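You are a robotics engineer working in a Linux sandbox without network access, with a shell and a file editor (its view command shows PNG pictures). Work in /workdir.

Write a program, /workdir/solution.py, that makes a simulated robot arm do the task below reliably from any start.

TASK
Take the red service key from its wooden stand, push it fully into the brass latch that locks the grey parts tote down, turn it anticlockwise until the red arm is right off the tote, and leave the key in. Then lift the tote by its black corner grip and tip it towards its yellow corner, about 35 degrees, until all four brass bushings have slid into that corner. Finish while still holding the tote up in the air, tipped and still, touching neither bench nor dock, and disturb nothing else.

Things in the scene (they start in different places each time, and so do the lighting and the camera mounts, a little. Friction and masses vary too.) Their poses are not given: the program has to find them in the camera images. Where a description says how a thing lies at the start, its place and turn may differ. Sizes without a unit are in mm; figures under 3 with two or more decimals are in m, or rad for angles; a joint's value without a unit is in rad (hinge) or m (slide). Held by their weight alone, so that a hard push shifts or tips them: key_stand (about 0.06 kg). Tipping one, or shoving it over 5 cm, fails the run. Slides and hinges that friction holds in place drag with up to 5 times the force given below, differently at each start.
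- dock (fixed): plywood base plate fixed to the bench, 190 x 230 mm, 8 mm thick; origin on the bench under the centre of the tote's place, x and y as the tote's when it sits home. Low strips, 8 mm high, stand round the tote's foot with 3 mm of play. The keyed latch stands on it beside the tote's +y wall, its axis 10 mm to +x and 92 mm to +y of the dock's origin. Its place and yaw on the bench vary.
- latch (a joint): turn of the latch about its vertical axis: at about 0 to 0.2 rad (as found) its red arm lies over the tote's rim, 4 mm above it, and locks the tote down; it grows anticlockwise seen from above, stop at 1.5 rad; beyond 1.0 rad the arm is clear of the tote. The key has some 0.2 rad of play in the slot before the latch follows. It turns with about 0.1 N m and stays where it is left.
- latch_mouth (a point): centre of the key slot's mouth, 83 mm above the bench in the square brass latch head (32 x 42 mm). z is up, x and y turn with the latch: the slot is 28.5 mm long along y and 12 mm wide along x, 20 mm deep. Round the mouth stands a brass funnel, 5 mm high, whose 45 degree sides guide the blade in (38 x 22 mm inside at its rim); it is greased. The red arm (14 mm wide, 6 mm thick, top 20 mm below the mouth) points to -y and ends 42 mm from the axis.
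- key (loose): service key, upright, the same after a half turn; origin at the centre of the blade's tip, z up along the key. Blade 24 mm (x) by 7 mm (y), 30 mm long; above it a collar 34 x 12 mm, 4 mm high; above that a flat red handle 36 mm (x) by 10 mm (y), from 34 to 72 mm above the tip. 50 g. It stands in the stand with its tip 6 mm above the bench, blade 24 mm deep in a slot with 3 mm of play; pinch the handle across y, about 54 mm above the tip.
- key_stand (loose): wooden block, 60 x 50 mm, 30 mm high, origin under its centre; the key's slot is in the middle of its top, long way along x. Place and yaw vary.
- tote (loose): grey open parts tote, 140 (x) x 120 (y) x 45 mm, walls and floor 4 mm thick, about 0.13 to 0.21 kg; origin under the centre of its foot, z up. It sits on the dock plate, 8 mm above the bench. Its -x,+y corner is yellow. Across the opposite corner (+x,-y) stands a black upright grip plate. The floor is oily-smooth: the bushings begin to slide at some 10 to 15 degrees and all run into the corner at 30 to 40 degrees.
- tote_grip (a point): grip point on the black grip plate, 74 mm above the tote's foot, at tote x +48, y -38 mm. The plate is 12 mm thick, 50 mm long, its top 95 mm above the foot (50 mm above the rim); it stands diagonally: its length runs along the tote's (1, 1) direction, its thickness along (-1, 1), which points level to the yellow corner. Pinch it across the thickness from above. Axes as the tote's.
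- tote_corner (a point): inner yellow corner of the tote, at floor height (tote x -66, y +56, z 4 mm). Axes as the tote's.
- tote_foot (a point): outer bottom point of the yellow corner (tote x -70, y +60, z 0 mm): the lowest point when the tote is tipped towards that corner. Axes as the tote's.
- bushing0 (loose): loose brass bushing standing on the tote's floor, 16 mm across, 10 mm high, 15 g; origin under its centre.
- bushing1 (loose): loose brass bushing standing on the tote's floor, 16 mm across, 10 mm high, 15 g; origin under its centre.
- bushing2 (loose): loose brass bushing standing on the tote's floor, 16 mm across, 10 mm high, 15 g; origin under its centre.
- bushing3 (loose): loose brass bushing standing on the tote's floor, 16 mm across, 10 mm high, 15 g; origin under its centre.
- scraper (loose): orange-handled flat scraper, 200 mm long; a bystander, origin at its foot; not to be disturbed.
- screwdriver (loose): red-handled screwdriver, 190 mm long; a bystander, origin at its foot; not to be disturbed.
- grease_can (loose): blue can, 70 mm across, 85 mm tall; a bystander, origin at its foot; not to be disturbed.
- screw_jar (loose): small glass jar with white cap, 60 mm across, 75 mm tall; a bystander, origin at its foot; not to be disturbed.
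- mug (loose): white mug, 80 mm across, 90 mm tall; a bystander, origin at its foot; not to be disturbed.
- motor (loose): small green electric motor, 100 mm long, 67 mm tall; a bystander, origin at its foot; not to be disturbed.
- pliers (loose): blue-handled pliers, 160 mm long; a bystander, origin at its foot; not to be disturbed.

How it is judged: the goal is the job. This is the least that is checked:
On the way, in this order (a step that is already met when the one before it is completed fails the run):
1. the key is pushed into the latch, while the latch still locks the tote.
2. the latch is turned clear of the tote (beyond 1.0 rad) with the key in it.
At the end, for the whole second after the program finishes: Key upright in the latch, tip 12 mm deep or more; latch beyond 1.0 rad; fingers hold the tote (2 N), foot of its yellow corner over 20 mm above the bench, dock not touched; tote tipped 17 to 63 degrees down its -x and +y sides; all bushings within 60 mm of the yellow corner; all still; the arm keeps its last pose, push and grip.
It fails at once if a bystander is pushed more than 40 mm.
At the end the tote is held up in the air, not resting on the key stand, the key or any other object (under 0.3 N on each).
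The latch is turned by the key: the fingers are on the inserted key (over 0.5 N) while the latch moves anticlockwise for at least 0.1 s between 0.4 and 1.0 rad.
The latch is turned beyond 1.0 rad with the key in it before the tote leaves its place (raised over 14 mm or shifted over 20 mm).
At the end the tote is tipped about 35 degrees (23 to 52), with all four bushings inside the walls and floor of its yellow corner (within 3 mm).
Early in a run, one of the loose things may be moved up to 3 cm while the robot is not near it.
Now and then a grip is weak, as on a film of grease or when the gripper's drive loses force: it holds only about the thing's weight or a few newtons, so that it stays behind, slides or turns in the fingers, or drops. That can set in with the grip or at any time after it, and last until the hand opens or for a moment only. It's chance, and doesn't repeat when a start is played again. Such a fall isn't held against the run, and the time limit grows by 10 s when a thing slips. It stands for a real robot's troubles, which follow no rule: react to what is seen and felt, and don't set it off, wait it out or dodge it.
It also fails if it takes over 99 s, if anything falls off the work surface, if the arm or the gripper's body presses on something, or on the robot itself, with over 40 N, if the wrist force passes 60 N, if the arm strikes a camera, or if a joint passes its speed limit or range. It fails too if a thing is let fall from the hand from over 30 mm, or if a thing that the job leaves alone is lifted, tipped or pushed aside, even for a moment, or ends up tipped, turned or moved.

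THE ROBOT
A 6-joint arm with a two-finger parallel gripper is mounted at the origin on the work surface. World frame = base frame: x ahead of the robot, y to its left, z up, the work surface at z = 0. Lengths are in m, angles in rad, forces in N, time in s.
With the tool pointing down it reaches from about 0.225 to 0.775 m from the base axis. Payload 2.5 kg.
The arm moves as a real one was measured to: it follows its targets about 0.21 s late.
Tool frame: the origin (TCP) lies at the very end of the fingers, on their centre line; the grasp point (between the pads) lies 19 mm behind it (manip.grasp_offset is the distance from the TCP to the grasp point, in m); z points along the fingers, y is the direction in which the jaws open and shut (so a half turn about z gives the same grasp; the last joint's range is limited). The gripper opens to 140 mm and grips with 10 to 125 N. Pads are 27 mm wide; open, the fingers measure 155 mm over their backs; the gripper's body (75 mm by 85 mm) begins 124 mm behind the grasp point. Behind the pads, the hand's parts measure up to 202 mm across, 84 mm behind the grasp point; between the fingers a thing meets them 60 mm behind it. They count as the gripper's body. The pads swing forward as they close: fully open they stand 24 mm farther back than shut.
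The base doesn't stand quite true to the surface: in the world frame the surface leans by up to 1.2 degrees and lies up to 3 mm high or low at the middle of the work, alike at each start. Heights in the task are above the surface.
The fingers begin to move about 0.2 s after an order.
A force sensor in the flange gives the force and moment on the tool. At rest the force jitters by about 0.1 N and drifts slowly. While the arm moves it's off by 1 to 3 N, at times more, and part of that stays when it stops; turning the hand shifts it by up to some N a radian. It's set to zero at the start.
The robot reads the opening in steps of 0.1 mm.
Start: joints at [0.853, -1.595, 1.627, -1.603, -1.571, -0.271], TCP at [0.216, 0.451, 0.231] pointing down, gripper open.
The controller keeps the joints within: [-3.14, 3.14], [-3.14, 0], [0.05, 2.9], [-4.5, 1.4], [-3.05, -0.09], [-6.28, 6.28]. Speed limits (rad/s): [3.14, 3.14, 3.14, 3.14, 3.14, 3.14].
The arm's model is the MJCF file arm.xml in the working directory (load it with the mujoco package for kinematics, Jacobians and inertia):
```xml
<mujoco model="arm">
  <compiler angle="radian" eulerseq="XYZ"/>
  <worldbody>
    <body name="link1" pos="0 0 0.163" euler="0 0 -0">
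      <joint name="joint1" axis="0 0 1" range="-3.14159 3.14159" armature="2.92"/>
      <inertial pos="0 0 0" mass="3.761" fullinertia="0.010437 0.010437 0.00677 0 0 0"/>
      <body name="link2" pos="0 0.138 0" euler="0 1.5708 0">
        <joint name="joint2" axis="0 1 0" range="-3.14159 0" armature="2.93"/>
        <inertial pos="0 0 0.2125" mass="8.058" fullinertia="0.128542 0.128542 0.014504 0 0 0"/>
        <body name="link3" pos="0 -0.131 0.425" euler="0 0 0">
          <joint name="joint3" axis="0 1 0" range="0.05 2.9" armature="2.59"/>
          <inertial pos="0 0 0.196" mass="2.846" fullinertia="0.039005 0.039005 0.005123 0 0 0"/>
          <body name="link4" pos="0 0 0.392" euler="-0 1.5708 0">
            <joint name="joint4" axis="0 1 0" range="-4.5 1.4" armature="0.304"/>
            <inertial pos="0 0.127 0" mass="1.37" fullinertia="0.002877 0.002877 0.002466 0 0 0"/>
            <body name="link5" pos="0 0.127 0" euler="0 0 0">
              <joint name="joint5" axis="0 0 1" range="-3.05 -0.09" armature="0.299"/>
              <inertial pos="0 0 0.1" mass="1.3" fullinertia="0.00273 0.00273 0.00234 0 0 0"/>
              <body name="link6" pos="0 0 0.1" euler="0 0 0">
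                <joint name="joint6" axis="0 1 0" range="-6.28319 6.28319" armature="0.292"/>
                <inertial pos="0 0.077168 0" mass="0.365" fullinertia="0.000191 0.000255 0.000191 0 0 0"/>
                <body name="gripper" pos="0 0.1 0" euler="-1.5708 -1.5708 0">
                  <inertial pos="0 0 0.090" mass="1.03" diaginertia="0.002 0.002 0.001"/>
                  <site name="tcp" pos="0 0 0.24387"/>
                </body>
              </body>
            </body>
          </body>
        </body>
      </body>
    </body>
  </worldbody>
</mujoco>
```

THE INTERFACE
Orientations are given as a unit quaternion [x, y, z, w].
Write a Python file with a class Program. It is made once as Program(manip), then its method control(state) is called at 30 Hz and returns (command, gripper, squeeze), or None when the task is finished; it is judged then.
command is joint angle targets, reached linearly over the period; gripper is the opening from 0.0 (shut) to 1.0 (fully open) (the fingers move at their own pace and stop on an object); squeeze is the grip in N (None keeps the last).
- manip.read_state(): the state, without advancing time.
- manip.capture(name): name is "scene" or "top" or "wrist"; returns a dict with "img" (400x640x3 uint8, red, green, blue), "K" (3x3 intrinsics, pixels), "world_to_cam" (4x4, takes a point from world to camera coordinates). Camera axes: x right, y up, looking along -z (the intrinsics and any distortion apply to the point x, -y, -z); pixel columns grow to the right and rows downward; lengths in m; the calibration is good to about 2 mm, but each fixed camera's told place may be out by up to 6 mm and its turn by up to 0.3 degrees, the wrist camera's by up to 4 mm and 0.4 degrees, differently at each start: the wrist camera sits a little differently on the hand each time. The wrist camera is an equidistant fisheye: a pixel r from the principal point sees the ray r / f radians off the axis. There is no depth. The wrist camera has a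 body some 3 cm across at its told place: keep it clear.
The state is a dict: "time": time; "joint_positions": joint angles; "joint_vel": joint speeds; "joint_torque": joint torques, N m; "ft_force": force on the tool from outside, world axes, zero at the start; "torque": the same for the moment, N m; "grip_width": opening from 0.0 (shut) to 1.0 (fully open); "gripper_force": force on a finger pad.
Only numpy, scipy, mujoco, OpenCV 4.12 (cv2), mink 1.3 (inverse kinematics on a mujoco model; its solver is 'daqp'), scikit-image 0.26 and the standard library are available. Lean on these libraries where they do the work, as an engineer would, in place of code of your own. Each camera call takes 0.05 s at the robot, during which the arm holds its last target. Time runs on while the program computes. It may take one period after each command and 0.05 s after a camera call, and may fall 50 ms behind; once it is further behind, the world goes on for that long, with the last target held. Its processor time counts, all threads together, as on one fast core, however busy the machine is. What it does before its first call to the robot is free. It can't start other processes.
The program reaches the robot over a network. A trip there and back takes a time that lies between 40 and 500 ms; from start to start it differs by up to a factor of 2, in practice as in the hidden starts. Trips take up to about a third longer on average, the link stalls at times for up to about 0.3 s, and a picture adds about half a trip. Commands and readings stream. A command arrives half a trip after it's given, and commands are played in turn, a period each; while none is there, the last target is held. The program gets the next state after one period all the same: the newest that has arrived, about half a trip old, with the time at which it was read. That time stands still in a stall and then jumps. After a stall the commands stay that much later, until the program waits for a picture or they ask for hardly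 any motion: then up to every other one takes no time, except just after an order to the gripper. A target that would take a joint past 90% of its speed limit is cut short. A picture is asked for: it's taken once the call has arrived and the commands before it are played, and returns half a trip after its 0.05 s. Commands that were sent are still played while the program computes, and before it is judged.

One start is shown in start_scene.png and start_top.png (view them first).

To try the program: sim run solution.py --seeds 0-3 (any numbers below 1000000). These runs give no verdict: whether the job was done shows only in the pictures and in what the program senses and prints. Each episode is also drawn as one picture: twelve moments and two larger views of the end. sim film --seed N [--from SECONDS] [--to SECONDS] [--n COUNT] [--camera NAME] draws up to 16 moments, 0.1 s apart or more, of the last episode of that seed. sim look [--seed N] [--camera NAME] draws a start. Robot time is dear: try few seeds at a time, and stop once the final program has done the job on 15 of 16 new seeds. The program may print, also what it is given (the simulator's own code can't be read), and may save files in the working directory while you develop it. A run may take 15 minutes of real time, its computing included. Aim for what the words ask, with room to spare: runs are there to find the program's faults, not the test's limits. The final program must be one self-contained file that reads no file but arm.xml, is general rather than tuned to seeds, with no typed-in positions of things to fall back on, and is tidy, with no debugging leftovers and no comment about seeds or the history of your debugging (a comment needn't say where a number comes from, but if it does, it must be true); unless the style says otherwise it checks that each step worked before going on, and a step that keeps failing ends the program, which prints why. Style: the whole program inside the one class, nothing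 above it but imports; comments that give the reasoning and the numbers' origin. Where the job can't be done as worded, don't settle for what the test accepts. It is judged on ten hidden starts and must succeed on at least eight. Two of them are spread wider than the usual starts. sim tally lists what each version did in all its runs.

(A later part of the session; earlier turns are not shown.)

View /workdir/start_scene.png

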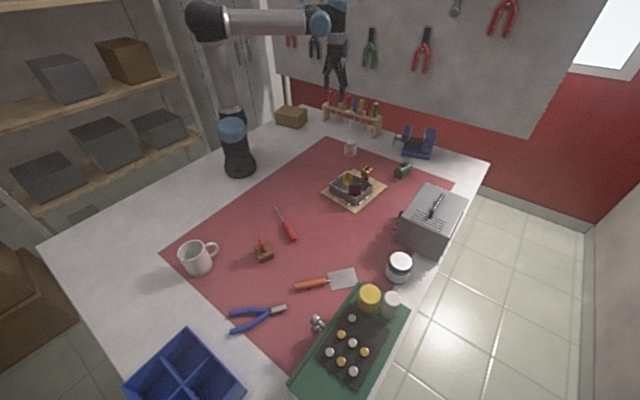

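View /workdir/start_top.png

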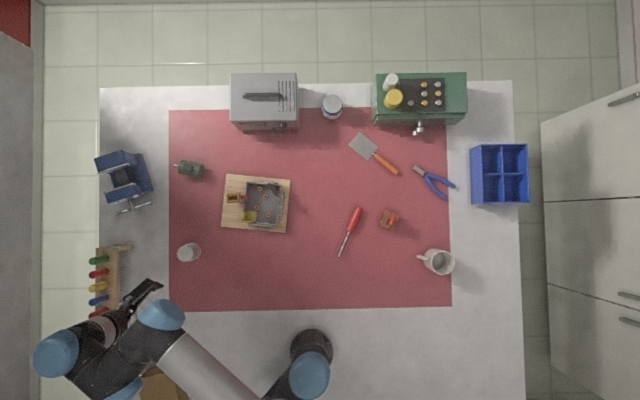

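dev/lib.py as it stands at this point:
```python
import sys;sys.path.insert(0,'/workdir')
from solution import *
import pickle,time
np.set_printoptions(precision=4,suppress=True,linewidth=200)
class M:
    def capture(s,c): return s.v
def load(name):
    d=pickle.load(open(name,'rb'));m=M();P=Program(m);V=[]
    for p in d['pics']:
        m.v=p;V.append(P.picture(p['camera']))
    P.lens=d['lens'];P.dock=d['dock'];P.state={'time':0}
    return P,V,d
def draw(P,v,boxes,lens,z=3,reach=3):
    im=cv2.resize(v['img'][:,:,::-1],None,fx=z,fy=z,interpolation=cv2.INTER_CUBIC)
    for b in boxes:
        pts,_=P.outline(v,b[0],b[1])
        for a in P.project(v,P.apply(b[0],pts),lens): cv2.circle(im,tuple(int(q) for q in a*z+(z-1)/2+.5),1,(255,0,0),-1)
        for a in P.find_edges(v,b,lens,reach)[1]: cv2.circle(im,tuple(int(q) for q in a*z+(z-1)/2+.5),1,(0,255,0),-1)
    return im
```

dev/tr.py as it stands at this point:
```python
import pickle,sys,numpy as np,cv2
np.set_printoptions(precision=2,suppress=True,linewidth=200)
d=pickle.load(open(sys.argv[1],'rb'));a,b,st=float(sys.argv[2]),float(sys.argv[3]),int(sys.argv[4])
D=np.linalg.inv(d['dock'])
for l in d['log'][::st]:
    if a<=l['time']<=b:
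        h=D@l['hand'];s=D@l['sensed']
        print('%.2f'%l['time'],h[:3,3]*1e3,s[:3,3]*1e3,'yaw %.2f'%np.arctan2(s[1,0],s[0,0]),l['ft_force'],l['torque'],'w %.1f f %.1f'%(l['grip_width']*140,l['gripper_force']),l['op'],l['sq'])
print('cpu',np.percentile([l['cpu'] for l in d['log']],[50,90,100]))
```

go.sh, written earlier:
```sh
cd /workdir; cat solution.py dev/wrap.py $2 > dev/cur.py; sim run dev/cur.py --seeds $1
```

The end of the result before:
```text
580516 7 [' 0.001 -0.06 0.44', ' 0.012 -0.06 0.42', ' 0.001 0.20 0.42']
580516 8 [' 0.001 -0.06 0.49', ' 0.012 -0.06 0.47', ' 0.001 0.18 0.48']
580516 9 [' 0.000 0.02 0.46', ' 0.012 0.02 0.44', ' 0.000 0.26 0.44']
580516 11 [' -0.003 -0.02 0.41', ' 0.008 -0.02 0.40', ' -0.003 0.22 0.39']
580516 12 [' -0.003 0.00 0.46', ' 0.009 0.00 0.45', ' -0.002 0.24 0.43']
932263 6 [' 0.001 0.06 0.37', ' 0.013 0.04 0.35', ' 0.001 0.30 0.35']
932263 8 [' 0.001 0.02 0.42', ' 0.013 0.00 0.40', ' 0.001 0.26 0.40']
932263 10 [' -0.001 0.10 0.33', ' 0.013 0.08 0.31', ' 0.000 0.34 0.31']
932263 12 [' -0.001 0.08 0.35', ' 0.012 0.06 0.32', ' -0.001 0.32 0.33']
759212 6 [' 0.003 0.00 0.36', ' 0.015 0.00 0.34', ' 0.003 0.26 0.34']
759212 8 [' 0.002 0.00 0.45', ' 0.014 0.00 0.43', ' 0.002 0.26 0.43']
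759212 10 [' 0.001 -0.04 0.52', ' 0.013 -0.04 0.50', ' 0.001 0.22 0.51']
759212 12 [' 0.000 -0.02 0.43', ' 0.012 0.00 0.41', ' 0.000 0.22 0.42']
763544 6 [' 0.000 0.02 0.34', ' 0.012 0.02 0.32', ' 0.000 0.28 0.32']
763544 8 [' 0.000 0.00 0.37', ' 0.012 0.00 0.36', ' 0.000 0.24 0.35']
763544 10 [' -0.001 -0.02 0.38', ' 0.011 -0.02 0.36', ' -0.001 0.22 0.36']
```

```bash
cd /workdir; mkdir -p data/old; mv data/r_932263.pkl data/r_759212.pkl data/r_763544.pkl data/old/; bash dev/go.sh 2-4
```

```text
seed 2: ran (45.37 s, 0.34 s of it while the program computed)
  peaks (forces smoothed over 0.04 s; joint_speed as a share of its limit): {'wrist_N': 19.93, 'joint_speed': 0.58}
  printed:
      8.6 s  DBG latch 0.2035586361547473 [0.8182]
      8.6 s  dock found, latch at 0.20 rad
     11.4 s  DBG key [ 0.0003  0.0011 -0.0003  0.0373 -0.0238  0.0518] [0.9615]
     13.1 s  DBG key [-0.0001  0.0001  0.002  -0.029   0.0059  0.0107] [0.8558]
     13.1 s  key in the stand, latch at 0.20 rad
     22.7 s  DBG touched True 3.1
     25.3 s  DBG latch 0.2070633964819697 [0.8182]
     25.3 s  DBG key [ 0.0016  0.0029  0.     -0.0044 -0.0272 -0.0464] [0.5769]
     25.3 s  key in the latch, latch at 0.21 rad
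     31.8 s  DBG latch 1.2692692770924885 [0.8182]
     31.8 s  DBG key [ 0.0012 -0.0002 -0.0002  0.0307 -0.0325  0.0528] [0.7308]
     31.8 s  key in the latch, latch at 1.27 rad
     33.8 s  DBG tote [-0.0016  0.0023  0.001 ] [0.4595 0.5833 0.7361]
     35.5 s  DBG tote [-0.0004  0.0004  0.0006  0.0038  0.007  -0.0016] [0.6216 0.5885 0.6181]
     38.8 s  DBG tote [ 0.      0.0001 -0.0008  0.0014] [0.8378 0.625 ]
     38.8 s  DBG moved 1.0
     38.8 s  tote lifted
     43.0 s  DBG tote [-0.     -0.0001  0.0005 -0.0003] [0.6892 0.5417]
     43.0 s  DBG moved 0.5
     43.0 s  DBG bushing [-0.05   0.026 -0.   ] 1.0
     43.0 s  DBG bushing [-0.035  0.034 -0.   ] 1.0
     43.0 s  DBG bushing [-0.061  0.038 -0.   ] 1.0
     43.0 s  DBG bushing [-0.046  0.046 -0.   ] 1.0
     43.0 s  tote tipped 36 degrees, 4 bushings in the yellow corner
     43.9 s  DBG tote [ 0.     -0.      0.      0.0018] [0.6892 0.5417]
     43.9 s  DBG moved 0.2
     43.9 s  done
    data/r_932263.pkl
seed 3: ran (48.16 s, 0.36 s of it while the program computed)
  peaks (forces smoothed over 0.04 s; joint_speed as a share of its limit): {'wrist_N': 24.52, 'joint_speed': 0.7}
  printed:
      8.6 s  DBG latch 0.08347882693645914 [0.7045]
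      8.6 s  dock found, latch at 0.08 rad
     11.6 s  DBG key [ 0.0002  0.0012 -0.0002  0.0486 -0.0131  0.0001] [1.]
     13.5 s  DBG key [-0.0002  0.0001  0.0052 -0.0296 -0.003   0.0005] [0.9038]
     13.5 s  key in the stand, latch at 0.08 rad
     24.1 s  DBG touched True -3.4
     26.8 s  DBG latch 0.06909918902593616 [0.9545]
     26.8 s  DBG key [ 0.0006  0.0019 -0.     -0.0611 -0.0016 -0.0153] [0.5769]
     26.8 s  key in the latch, latch at 0.07 rad
     33.9 s  DBG latch 1.302124173524609 [0.8182]
     33.9 s  DBG key [-0.0003  0.     -0.0002  0.0202 -0.0052  0.024 ] [0.9423]
     33.9 s  key in the latch, latch at 1.30 rad
     36.0 s  DBG tote [-0.0026  0.0022  0.0028] [0.473  0.7188 0.6111]
     37.8 s  DBG tote [-0.0003  0.0004  0.0027  0.0034  0.0059 -0.0018] [0.6419 0.7188 0.625 ]
     41.3 s  DBG tote [-0.0001 -0.0005 -0.0003  0.0037] [0.8514 0.6042]
     41.3 s  DBG moved 0.8
     41.3 s  tote lifted
     45.7 s  DBG tote [ 0.0003 -0.0003  0.001   0.0012] [0.6892 0.5521]
     45.7 s  DBG moved 1.2
     45.7 s  DBG bushing [-0.059  0.026 -0.   ] 1.0
     45.7 s  DBG bushing [-0.042  0.026 -0.   ] 1.0
     45.7 s  DBG bushing [-0.032  0.039 -0.   ] 1.0
     45.7 s  DBG bushing [-0.054  0.041 -0.   ] 1.0
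     45.7 s  tote tipped 36 degrees, 4 bushings in the yellow corner
     46.7 s  DBG tote [ 0.     -0.0002  0.0003 -0.003 ] [0.6892 0.5729]
     46.7 s  DBG moved 0.6
     46.7 s  done
    data/r_759212.pkl
seed 4: ran (32.16 s, 0.26 s of it while the program computed)
  peaks (forces smoothed over 0.04 s; joint_speed as a share of its limit): {'wrist_N': 21.54, 'joint_speed': 0.65}
  printed:
      9.2 s  DBG latch 0.19720229394655514 [0.7955]
      9.2 s  dock found, latch at 0.20 rad
     11.7 s  DBG key [-0.0005  0.0007 -0.0003  0.0004  0.0024 -0.0266] [1.]
     13.5 s  DBG key [ 0.0004 -0.0009 -0.0015  0.0008  0.0106 -0.0162] [0.9038]
     13.5 s  key in the stand, latch at 0.20 rad
     23.6 s  DBG touched True 0.2
     26.5 s  DBG latch 0.20625254988518787 [0.8182]
     26.5 s  DBG key [ 0.0032  0.0021  0.0001 -0.0072 -0.0032 -0.0218] [0.2885]
     30.7 s  giving up: the key is nowhere to be seen
    data/r_763544.pkl
seed 2 drawn, picture: /workdir/pics/film_9_2.png
seed 3 drawn, picture: /workdir/pics/film_9_3.png
seed 4 drawn, picture: /workdir/pics/film_9_4.png
3 run
```

```bash
cd /workdir; cat > dev/t10.py <<'E'
from lib import *
ims=[]
for f,i in (('932263',6),('759212',6),('763544',6),('763544',7)):
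    P,V,d=load(f'data/r_{f}.pkl');P.read_latch([V[i]])
    ims.append(draw(P,V[i],[P.box(P.slot(),(0,0,53),(36,10,38),'red')],P.lens,z=6,reach=5)[(800 if i==6 else 300):][:700,1550:2150])
cv2.imwrite('m.png',np.hstack(ims))
E
python dev/t10.py; python dev/tr.py data/r_763544.pkl 21.5 26.5 3;  python dev/tr.py data/r_759212.pkl 22.5 32.5 4
```

View /workdir/m.png

```text
  0.0 s  DBG latch 0.2070633964819697 [0.8182]
  0.0 s  DBG latch 0.06909918902593616 [0.9545]
  0.0 s  DBG latch 0.20625254988518787 [0.8182]
  0.0 s  DBG latch 0.21376175689882532 [0.7727]
21.53 [ 10.    92.   122.46] [  9.97  92.   129.46] yaw -1.37 [ 7.33  7.76 -0.05] [ 0.25 -0.22 -0.12] w 9.4 f 18.8 0.0 15
21.64 [ 10.    92.   121.23] [  9.97  92.   128.23] yaw -1.37 [7.59 8.04 0.19] [ 0.25 -0.23 -0.12] w 9.4 f 18.8 0.0 15
21.75 [ 10.    92.   119.97] [  9.97  91.99 126.97] yaw -1.37 [7.47 7.82 0.69] [ 0.25 -0.23 -0.13] w 9.4 f 18.8 0.0 15
21.85 [ 10.    92.   118.77] [  9.97  91.99 125.77] yaw -1.37 [7.35 7.94 0.28] [ 0.25 -0.23 -0.13] w 9.4 f 18.8 0.0 15
21.95 [ 10.    92.   117.55] [  9.97  92.   124.55] yaw -1.37 [7.43 7.41 0.32] [ 0.22 -0.24 -0.12] w 9.4 f 18.8 0.0 15
22.05 [ 10.    92.   116.39] [  9.97  91.99 123.39] yaw -1.37 [8.5  8.27 0.33] [ 0.24 -0.26 -0.13] w 9.4 f 18.8 0.0 15
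22.15 [ 10.    92.   115.25] [  9.97  92.   122.25] yaw -1.37 [ 8.13  7.46 -0.03] [ 0.22 -0.23 -0.11] w 9.4 f 18.8 0.0 15
22.25 [ 10.    92.   114.08] [  9.98  91.99 121.08] yaw -1.37 [8.17 8.34 0.2 ] [ 0.25 -0.23 -0.13] w 9.4 f 18.8 0.0 15
22.35 [ 10.    92.   112.88] [  9.97  91.99 119.88] yaw -1.37 [ 8.27  8.1  -0.13] [ 0.25 -0.24 -0.13] w 9.4 f 18.8 0.0 15
22.45 [ 10.    92.   111.67] [  9.97  91.99 118.67] yaw -1.37 [ 7.77  8.21 -0.43] [ 0.22 -0.24 -0.12] w 9.4 f 18.8 0.0 15
22.54 [ 10.    92.   110.58] [  9.97  91.98 117.58] yaw -1.37 [ 7.91  7.96 -0.31] [ 0.24 -0.24 -0.13] w 9.4 f 18.8 0.0 15
22.65 [ 10.    92.   109.32] [  9.97  91.99 116.32] yaw -1.37 [ 7.6  7.7 -0.3] [ 0.23 -0.24 -0.12] w 9.4 f 18.8 0.0 15
22.75 [ 10.    92.   108.16] [  9.97  92.   115.16] yaw -1.37 [ 7.52  7.71 -0.07] [ 0.23 -0.24 -0.12] w 9.4 f 18.8 0.0 15
22.84 [ 10.    92.   107.07] [  9.96  91.99 114.07] yaw -1.37 [ 8.04  7.62 -0.35] [ 0.22 -0.24 -0.13] w 9.4 f 18.8 0.0 15
22.93 [ 10.  92. 106.] [  9.97  91.99 113.  ] yaw -1.37 [ 8.08  7.33 -0.51] [ 0.23 -0.25 -0.13] w 9.4 f 18.8 0.0 15
23.05 [ 10.    92.   104.61] [  9.97  91.99 111.61] yaw -1.37 [7.92 7.63 0.8 ] [ 0.23 -0.24 -0.12] w 9.4 f 18.8 0.0 15
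23.14 [ 10.    92.   103.53] [  9.97  91.99 110.53] yaw -1.37 [7.24 7.45 0.25] [ 0.25 -0.22 -0.11] w 9.4 f 18.8 0.0 15
23.25 [ 10.    92.   102.28] [  9.97  91.99 109.28] yaw -1.37 [7.39 7.39 0.89] [ 0.23 -0.22 -0.12] w 9.4 f 18.8 0.0 15
23.35 [ 10.    92.   101.11] [  9.97  91.99 108.11] yaw -1.37 [7.58 7.39 0.26] [ 0.23 -0.24 -0.11] w 9.4 f 18.8 0.0 15
23.44 [ 10.    92.   100.05] [  9.97  91.99 107.05] yaw -1.37 [7.91 7.28 0.27] [ 0.22 -0.25 -0.13] w 9.4 f 18.8 0.0 15
23.54 [10.   92.   98.84] [  9.97  91.99 105.84] yaw -1.37 [ 7.95  7.6  -0.46] [ 0.23 -0.25 -0.13] w 9.4 f 18.8 0.0 15
23.65 [ 10.    92.   105.73] [ 10.27  92.07 105.13] yaw -1.37 [ 4.11  7.41 13.61] [ 0.24  1.1  -0.11] w 9.4 f 20.1 0.0 15
23.75 [ 10.    92.   105.73] [ 10.66  92.2  104.75] yaw -1.37 [ 2.98  7.5  20.11] [ 0.3   1.52 -0.11] w 9.4 f 20.6 0.0 15
23.84 [ 10.    92.   105.73] [ 10.68  92.23 103.79] yaw -1.37 [ 2.87  7.74 20.74] [ 0.34  1.55 -0.12] w 9.4 f 21.1 0.045 15
23.95 [ 10.    92.   105.73] [ 10.71  92.24 102.6 ] yaw -1.37 [ 2.6   7.72 21.48] [ 0.36  1.61 -0.11] w 9.4 f 21.8 0.045 15
24.04 [ 10.    92.   105.73] [ 10.69  92.24 101.65] yaw -1.37 [ 3.66  8.02 21.6 ] [ 0.35  1.48 -0.11] w 9.4 f 22.6 0.045 15
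24.15 [ 10.    92.   105.73] [ 10.02  92.02 102.55] yaw -1.37 [ 7.59  7.17 -0.21] [ 0.21 -0.21 -0.11] w 9.4 f 20.6 0.045 15
24.25 [ 10.    92.   105.73] [ 10.01  92.01 104.17] yaw -1.37 [ 8.05  7.42 -0.29] [ 0.22 -0.24 -0.12] w 9.4 f 20.6 0.045 15
24.35 [ 10.    92.   105.73] [ 10.    92.   105.05] yaw -1.37 [ 7.72  7.82 -0.94] [ 0.23 -0.23 -0.12] w 9.4 f 20.6 0.045 15
24.45 [ 10.    92.   105.73] [ 10.01  92.   105.47] yaw -1.37 [ 7.65  7.98 -0.34] [ 0.23 -0.23 -0.12] w 25.4 f 0.0 0.045 15
24.55 [ 10.    92.   105.81] [ 10.01  92.   105.63] yaw -1.37 [ 8.    7.69 -0.53] [ 0.22 -0.24 -0.13] w 44.7 f 0.0 0.045 15
24.64 [ 10.    92.   109.71] [ 10.    92.   105.68] yaw -1.37 [ 7.79  7.91 -0.33] [ 0.23 -0.24 -0.12] w 45.0 f 0.0 0.045 15
24.75 [ 10.   92.  121.6] [ 10.    92.   105.71] yaw -1.37 [ 7.89  7.82 -0.45] [ 0.23 -0.24 -0.12] w 45.0 f 0.0 0.045 15
24.85 [ 10.    92.   138.69] [ 10.    92.   105.73] yaw -1.37 [ 8.09  8.14 -0.37] [ 0.22 -0.25 -0.13] w 45.0 f 0.0 0.045 15
24.95 [ 10.    92.   154.66] [ 10.    92.   105.74] yaw -1.37 [ 7.83  7.97 -0.6 ] [ 0.22 -0.24 -0.12] w 45.0 f 0.0 0.045 15
25.05 [ 10.    92.   163.89] [  9.96  91.99 105.85] yaw -1.37 [ 8.1   7.9  -0.89] [ 0.23 -0.24 -0.14] w 45.0 f 0.0 0.045 15
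25.15 [ 10.    92.   165.73] [  9.87  91.96 107.67] yaw -1.37 [ 8.11  7.86 -1.09] [ 0.22 -0.26 -0.12] w 45.0 f 0.0 0.045 15
25.25 [ 10.    92.   164.73] [  9.86  91.96 114.14] yaw -1.37 [ 7.21  8.12 -1.31] [ 0.23 -0.22 -0.11] w 45.0 f 0.0 0.045 15
25.35 [ 10.    92.   163.06] [ 10.05  92.01 125.88] yaw -1.37 [ 8.49  7.72 -0.96] [ 0.22 -0.26 -0.14] w 45.0 f 0.0 0.045 15
25.45 [ 10.  92. 163.] [ 10.31  92.08 140.14] yaw -1.37 [ 7.42  7.82 -1.06] [ 0.21 -0.26 -0.12] w 45.0 f 0.0 0.045 15
25.55 [ 10.  92. 163.] [ 10.43  92.11 152.46] yaw -1.37 [7.66 7.25 0.44] [ 0.25 -0.23 -0.12] w 45.0 f 0.0 0.045 15
25.65 [ 10.  92. 163.] [ 10.35  92.1  159.91] yaw -1.37 [ 8.22  7.44 -0.21] [ 0.22 -0.24 -0.13] w 45.0 f 0.0 0.045 15
25.74 [ 10.  92. 163.] [ 10.22  92.06 162.77] yaw -1.37 [7.75 7.4  0.05] [ 0.23 -0.25 -0.13] w 45.0 f 0.0 0.045 15
25.84 [ 10.  92. 163.] [ 10.1   92.03 163.31] yaw -1.37 [ 7.91  7.32 -0.16] [ 0.22 -0.24 -0.13] w 45.0 f 0.0 0.045 15
cpu [0.   0.   0.15]
22.51 [ 10.   92.  113.4] [  9.97  91.99 120.4 ] yaw -1.49 [-2.27 -3.86 -0.46] [-0.07  0.02 -0.  ] w 9.8 f 5.7 0.0 15
22.64 [ 10.    92.   111.76] [  9.97  91.99 118.76] yaw -1.49 [-1.61 -4.23 -0.78] [-0.06  0.02 -0.01] w 9.8 f 5.7 0.0 15
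22.77 [ 10.    92.   110.15] [  9.97  91.99 117.15] yaw -1.49 [-1.44 -3.5  -0.96] [-0.07  0.01 -0.  ] w 9.8 f 5.7 0.0 15
22.92 [ 10.    92.   108.42] [  9.97  91.99 115.42] yaw -1.49 [-1.62 -3.57 -0.49] [-0.07  0.01 -0.02] w 9.8 f 5.7 0.0 15
23.04 [ 10.    92.   106.84] [  9.97  91.99 113.84] yaw -1.49 [-0.91 -4.09 -0.61] [-0.07  0.01 -0.  ] w 9.8 f 5.7 0.0 15
23.18 [ 10.    92.   105.12] [  9.97  92.   112.12] yaw -1.49 [-1.58 -3.5  -0.26] [-0.07  0.01 -0.01] w 9.8 f 5.7 0.0 15
23.32 [ 10.   92.  103.5] [  9.97  92.   110.5 ] yaw -1.49 [-0.74 -3.96 -0.5 ] [-0.07 -0.   -0.01] w 9.8 f 5.7 0.0 15
23.44 [ 10.    92.   102.03] [ 10.    92.02 109.03] yaw -1.49 [-1.72 -3.79 -0.07] [-0.03  0.09 -0.  ] w 9.8 f 5.7 0.0 15
23.57 [ 10.    92.   100.37] [ 10.02  92.01 107.37] yaw -1.49 [-2.02 -3.99 -0.17] [-0.07  0.09 -0.03] w 9.8 f 5.7 0.0 15
23.70 [10.  92.  98.8] [ 10.01  92.01 105.8 ] yaw -1.49 [-2.27 -3.47  0.43] [-0.06  0.1  -0.01] w 9.8 f 5.7 0.0 15
23.84 [10.   92.   97.08] [ 10.01  92.01 104.08] yaw -1.49 [-2.56 -3.27  0.93] [-0.08  0.11 -0.01] w 9.8 f 5.7 0.0 15
23.98 [10. 92. 97.] [ 10.    92.01 102.4 ] yaw -1.49 [-2.03 -3.92  0.57] [-0.08  0.11 -0.02] w 9.8 f 5.7 0.0 15
24.11 [ 10.    92.   102.05] [ 10.32  92.07 101.45] yaw -1.49 [-4.49 -4.84 13.65] [-0.43  1.18  0.01] w 9.5 f 18.8 0.0 15
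24.24 [ 10.    92.   102.05] [ 10.64  92.2  100.59] yaw -1.49 [-6.21 -4.56 17.87] [-0.41  1.55  0.  ] w 9.5 f 19.4 0.0 15
24.38 [ 10.    92.   102.05] [10.68 92.22 99.33] yaw -1.49 [-6.79 -4.89 22.47] [-0.53  1.91  0.02] w 9.5 f 22.6 0.045 15
24.51 [ 10.    92.   102.05] [10.71 92.22 99.52] yaw -1.49 [-3.34 -4.   10.89] [-0.13  0.57  0.  ] w 9.5 f 21.7 0.045 15
24.65 [ 10.    92.   102.05] [ 10.   92.  100.5] yaw -1.49 [-1.31 -3.7  -1.13] [-0.06  0.01 -0.01] w 9.5 f 20.5 0.045 15
24.77 [ 10.    92.   102.05] [  9.99  92.   101.48] yaw -1.49 [-1.83 -4.2  -1.2 ] [-0.06  0.02 -0.02] w 9.5 f 20.5 0.045 15
24.91 [ 10.    92.   102.05] [ 10.03  92.01 101.89] yaw -1.49 [-1.88 -3.81 -1.17] [-0.05  0.02 -0.01] w 31.8 f 0.0 0.045 15
25.04 [ 10.    92.   103.89] [ 10.  92. 102.] yaw -1.49 [-1.99 -3.22 -1.06] [-0.05  0.01 -0.  ] w 45.0 f 0.0 0.045 15
25.18 [ 10.    92.   117.92] [ 10.01  92.   102.04] yaw -1.49 [-2.25 -3.41 -1.15] [-0.05  0.02 -0.01] w 45.0 f 0.0 0.045 15
25.32 [ 10.    92.   140.79] [ 10.    92.   102.05] yaw -1.49 [-1.98 -3.46 -1.12] [-0.05  0.02 -0.02] w 45.0 f 0.0 0.045 15
25.44 [ 10.    92.   158.07] [  9.98  92.   102.13] yaw -1.49 [-1.93 -3.38 -1.2 ] [-0.05  0.01 -0.  ] w 45.0 f 0.0 0.045 15
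25.57 [ 10.    92.   162.05] [  9.86  91.95 105.07] yaw -1.49 [-2.06 -3.99 -1.76] [-0.05  0.02 -0.02] w 45.0 f 0.0 0.045 15
25.71 [ 10.    92.   162.65] [  9.94  91.97 116.76] yaw -1.49 [-2.09 -4.08 -1.59] [-0.06  0.01 -0.01] w 45.0 f 0.0 0.045 15
25.84 [ 10.  92. 163.] [ 10.28  92.06 135.28] yaw -1.49 [-1.43 -4.35 -1.16] [-0.06  0.03 -0.01] w 45.0 f 0.0 0.045 15
25.98 [ 10.  92. 163.] [ 10.41  92.1  151.15] yaw -1.49 [-1.76 -4.16 -1.62] [-0.07  0.02 -0.  ] w 45.0 f 0.0 0.045 15
26.10 [ 10.  92. 163.] [ 10.25  92.06 158.38] yaw -1.49 [-1.5  -2.79 -1.28] [-0.05  0.02  0.  ] w 45.0 f 0.0 0.045 15
26.25 [ 10.  92. 163.] [ 10.08  92.02 161.61] yaw -1.49 [-2.04 -3.69 -1.31] [-0.06  0.01 -0.01] w 45.0 f 0.0 0.045 15
26.92 [ 10.    92.   162.07] [ 10.  92. 163.] yaw -1.49 [-1.57 -3.81 -1.3 ] [-0.04  0.01 -0.01] w 45.0 f 0.0 0.045 15
27.06 [ 10.    92.   154.17] [ 10.  92. 163.] yaw -1.49 [-1.54 -3.76 -1.44] [-0.05  0.02 -0.01] w 45.0 f 0.0 0.045 15
27.19 [ 10.    92.   138.51] [ 10.01  92.   163.01] yaw -1.49 [-1.77 -3.68 -1.26] [-0.05  0.02 -0.  ] w 45.0 f 0.0 0.045 15
27.32 [ 10.    92.   120.96] [ 10.    92.   162.94] yaw -1.49 [-1.75 -3.85 -1.13] [-0.05  0.02 -0.01] w 45.0 f 0.0 0.045 15
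27.45 [ 10.    92.   108.74] [ 10.09  92.02 161.39] yaw -1.49 [-2.31 -3.52 -0.92] [-0.05  0.03 -0.02] w 45.0 f 0.0 0.045 15
27.58 [ 10.    92.   105.04] [ 10.18  92.07 154.48] yaw -1.49 [-1.19 -4.44 -1.  ] [-0.07  0.01 -0.  ] w 45.0 f 0.0 0.045 15
27.71 [ 10.  92. 105.] [ 10.25  92.07 142.31] yaw -1.49 [-1.17 -4.77 -0.05] [-0.06  0.01 -0.02] w 45.0 f 0.0 0.045 15
27.85 [ 10.  92. 105.] [ 10.18  92.04 125.9 ] yaw -1.50 [-1.5  -3.88 -0.43] [-0.07  0.02 -0.01] w 45.0 f 0.0 0.0 60
27.99 [ 10.  92. 105.] [ 10.01  92.   113.21] yaw -1.50 [-1.57 -4.02 -1.27] [-0.06  0.01 -0.01] w 45.0 f 0.0 0.0 60
28.12 [ 10.  92. 105.] [  9.99  91.99 107.87] yaw -1.50 [-1.95 -4.28 -0.69] [-0.06  0.02 -0.01] w 45.0 f 0.0 0.0 60
28.26 [ 10.  92. 105.] [  9.98  91.98 105.78] yaw -1.50 [-1.63 -4.3  -0.78] [-0.06  0.   -0.  ] w 45.0 f 0.0 0.0 60
28.39 [ 10.  92. 105.] [  9.99  92.   105.23] yaw -1.50 [-1.35 -4.12 -0.29] [-0.06  0.   -0.01] w 44.2 f 0.0 0.0 60
28.52 [ 10.  92. 105.] [ 10.    92.   105.07] yaw -1.50 [-1.39 -4.01 -0.43] [-0.06  0.01 -0.  ] w 12.2 f 0.0 0.0 60
28.65 [ 10.  92. 105.] [ 10.15  92.03 105.25] yaw -1.50 [-1.41 -4.1   1.64] [-0.07  0.06  0.01] w 7.8 f 60.1 0.0 60
28.78 [ 10.  92. 105.] [ 10.15  92.03 105.24] yaw -1.50 [-1.35 -3.87  2.06] [-0.07  0.07 -0.01] w 7.8 f 60.1 0.0 60
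28.92 [ 10.  92. 105.] [ 10.15  92.03 105.25] yaw -1.50 [-1.57 -4.27  1.85] [-0.08  0.07 -0.01] w 7.8 f 60.1 0.0 60
29.05 [ 10.  92. 105.] [ 10.16  92.03 105.25] yaw -1.50 [-1.47 -3.8   1.82] [-0.08  0.08 -0.01] w 7.8 f 60.1 0.0 60
29.18 [ 10.  92. 105.] [ 10.17  92.04 105.25] yaw -1.50 [-1.44 -3.4   1.73] [-0.05  0.03 -0.01] w 7.8 f 60.1 0.0 60
29.32 [ 10.  92. 105.] [ 10.17  92.04 105.25] yaw -1.48 [-2.43 -3.8   2.5 ] [-0.05  0.01 -0.02] w 7.8 f 60.1 0.0 60
29.45 [ 10.  92. 105.] [ 10.17  92.04 105.25] yaw -1.45 [-1.02 -3.47  2.5 ] [-0.05  0.   -0.02] w 7.8 f 60.1 0.0 60
29.58 [ 10.  92. 105.] [ 10.17  92.04 105.25] yaw -1.38 [-1.37 -3.32  1.87] [-0.04  0.   -0.02] w 7.8 f 60.1 0.0 60
29.72 [ 10.  92. 105.] [ 10.27  92.06 105.26] yaw -1.28 [-0.33 -3.48  0.4 ] [ 0.16 -0.52 -0.17] w 7.8 f 59.9 0.0 60
29.85 [ 10.  92. 105.] [ 10.32  92.08 105.26] yaw -1.15 [ 0.82 -3.12  0.7 ] [ 0.23 -0.53 -0.18] w 7.8 f 59.9 0.0 60
29.99 [ 10.  92. 105.] [ 10.35  92.12 105.27] yaw -0.99 [ 1.   -3.13  1.28] [ 0.36 -0.65 -0.19] w 7.8 f 59.9 0.0 60
30.12 [ 10.  92. 105.] [ 10.37  92.16 105.27] yaw -0.83 [ 1.84 -2.12  0.96] [ 0.45 -0.73 -0.21] w 7.8 f 59.9 0.0 60
30.25 [ 10.  92. 105.] [ 10.38  92.21 105.28] yaw -0.66 [ 1.39 -2.07  0.53] [ 0.59 -0.78 -0.2 ] w 7.8 f 59.9 0.0 60
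30.38 [ 10.  92. 105.] [ 10.39  92.25 105.28] yaw -0.49 [ 2.11 -1.64  0.25] [ 0.71 -0.79 -0.18] w 7.8 f 59.9 0.0 60
30.52 [ 10.  92. 105.] [ 10.39  92.3  105.29] yaw -0.35 [ 2.37 -0.12 -0.12] [ 0.82 -0.8  -0.18] w 7.8 f 59.9 0.0 60
30.65 [ 10.  92. 105.] [ 10.38  92.33 105.29] yaw -0.22 [ 2.76 -0.89  1.01] [ 0.88 -0.8  -0.19] w 7.8 f 59.9 0.0 60
30.78 [ 10.  92. 105.] [ 10.37  92.37 105.29] yaw -0.13 [2.87 0.57 0.62] [ 0.96 -0.77 -0.17] w 7.8 f 59.9 0.0 60
30.92 [ 10.  92. 105.] [ 10.37  92.38 105.3 ] yaw -0.07 [2.9  0.24 0.78] [ 0.98 -0.77 -0.18] w 7.8 f 59.9 0.0 60
31.05 [ 10.  92. 105.] [ 10.37  92.39 105.3 ] yaw -0.04 [3.01 0.2  0.49] [ 0.99 -0.75 -0.17] w 7.8 f 59.9 0.0 60
31.19 [ 10.  92. 105.] [ 10.37  92.38 105.3 ] yaw -0.03 [2.65 0.58 0.61] [ 0.97 -0.72 -0.14] w 7.8 f 59.9 0.0 60
31.32 [ 10.  92. 105.] [ 10.27  92.26 105.27] yaw -0.07 [ 1.2  -1.75  1.51] [ 0.37 -0.25 -0.04] w 7.8 f 60.1 0.045 60
31.45 [ 10.  92. 105.] [ 10.18  92.01 105.26] yaw -0.15 [ 1.11 -2.96  2.54] [-0.16  0.02 -0.03] w 7.8 f 60.1 0.045 60
31.59 [ 10.  92. 105.] [ 10.17  91.99 105.25] yaw -0.20 [ 0.42 -3.34  2.92] [-0.2   0.03 -0.02] w 7.8 f 60.1 0.045 60
31.72 [ 10.  92. 105.] [ 10.17  91.99 105.26] yaw -0.21 [ 0.55 -3.54  2.55] [-0.2   0.03 -0.01] w 7.8 f 60.1 0.045 60
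31.83 [ 10.  92. 105.] [ 10.16  91.99 105.24] yaw -0.22 [ 0.36 -3.3  -0.82] [-0.11  0.01 -0.03] w 10.2 f 2.7 0.045 60
31.98 [ 10.    92.   105.08] [ 10.  92. 105.] yaw -0.22 [ 0.96 -2.7  -0.48] [-0.05 -0.01 -0.02] w 44.3 f 0.0 0.045 60
32.12 [ 10.    92.   112.07] [ 10.01  92.   105.01] yaw -0.22 [ 0.72 -2.74 -0.56] [-0.04 -0.01 -0.02] w 45.0 f 0.0 0.045 60
32.26 [ 10.    92.   132.04] [ 10.  92. 105.] yaw -0.22 [ 0.61 -2.77 -0.69] [-0.05 -0.01 -0.02] w 45.0 f 0.0 0.045 60
32.38 [ 10.    92.   153.92] [ 10.  92. 105.] yaw -0.22 [ 0.44 -2.83 -0.55] [-0.05 -0.02 -0.01] w 45.0 f 0.0 0.045 60
cpu [0.   0.   0.15]
```

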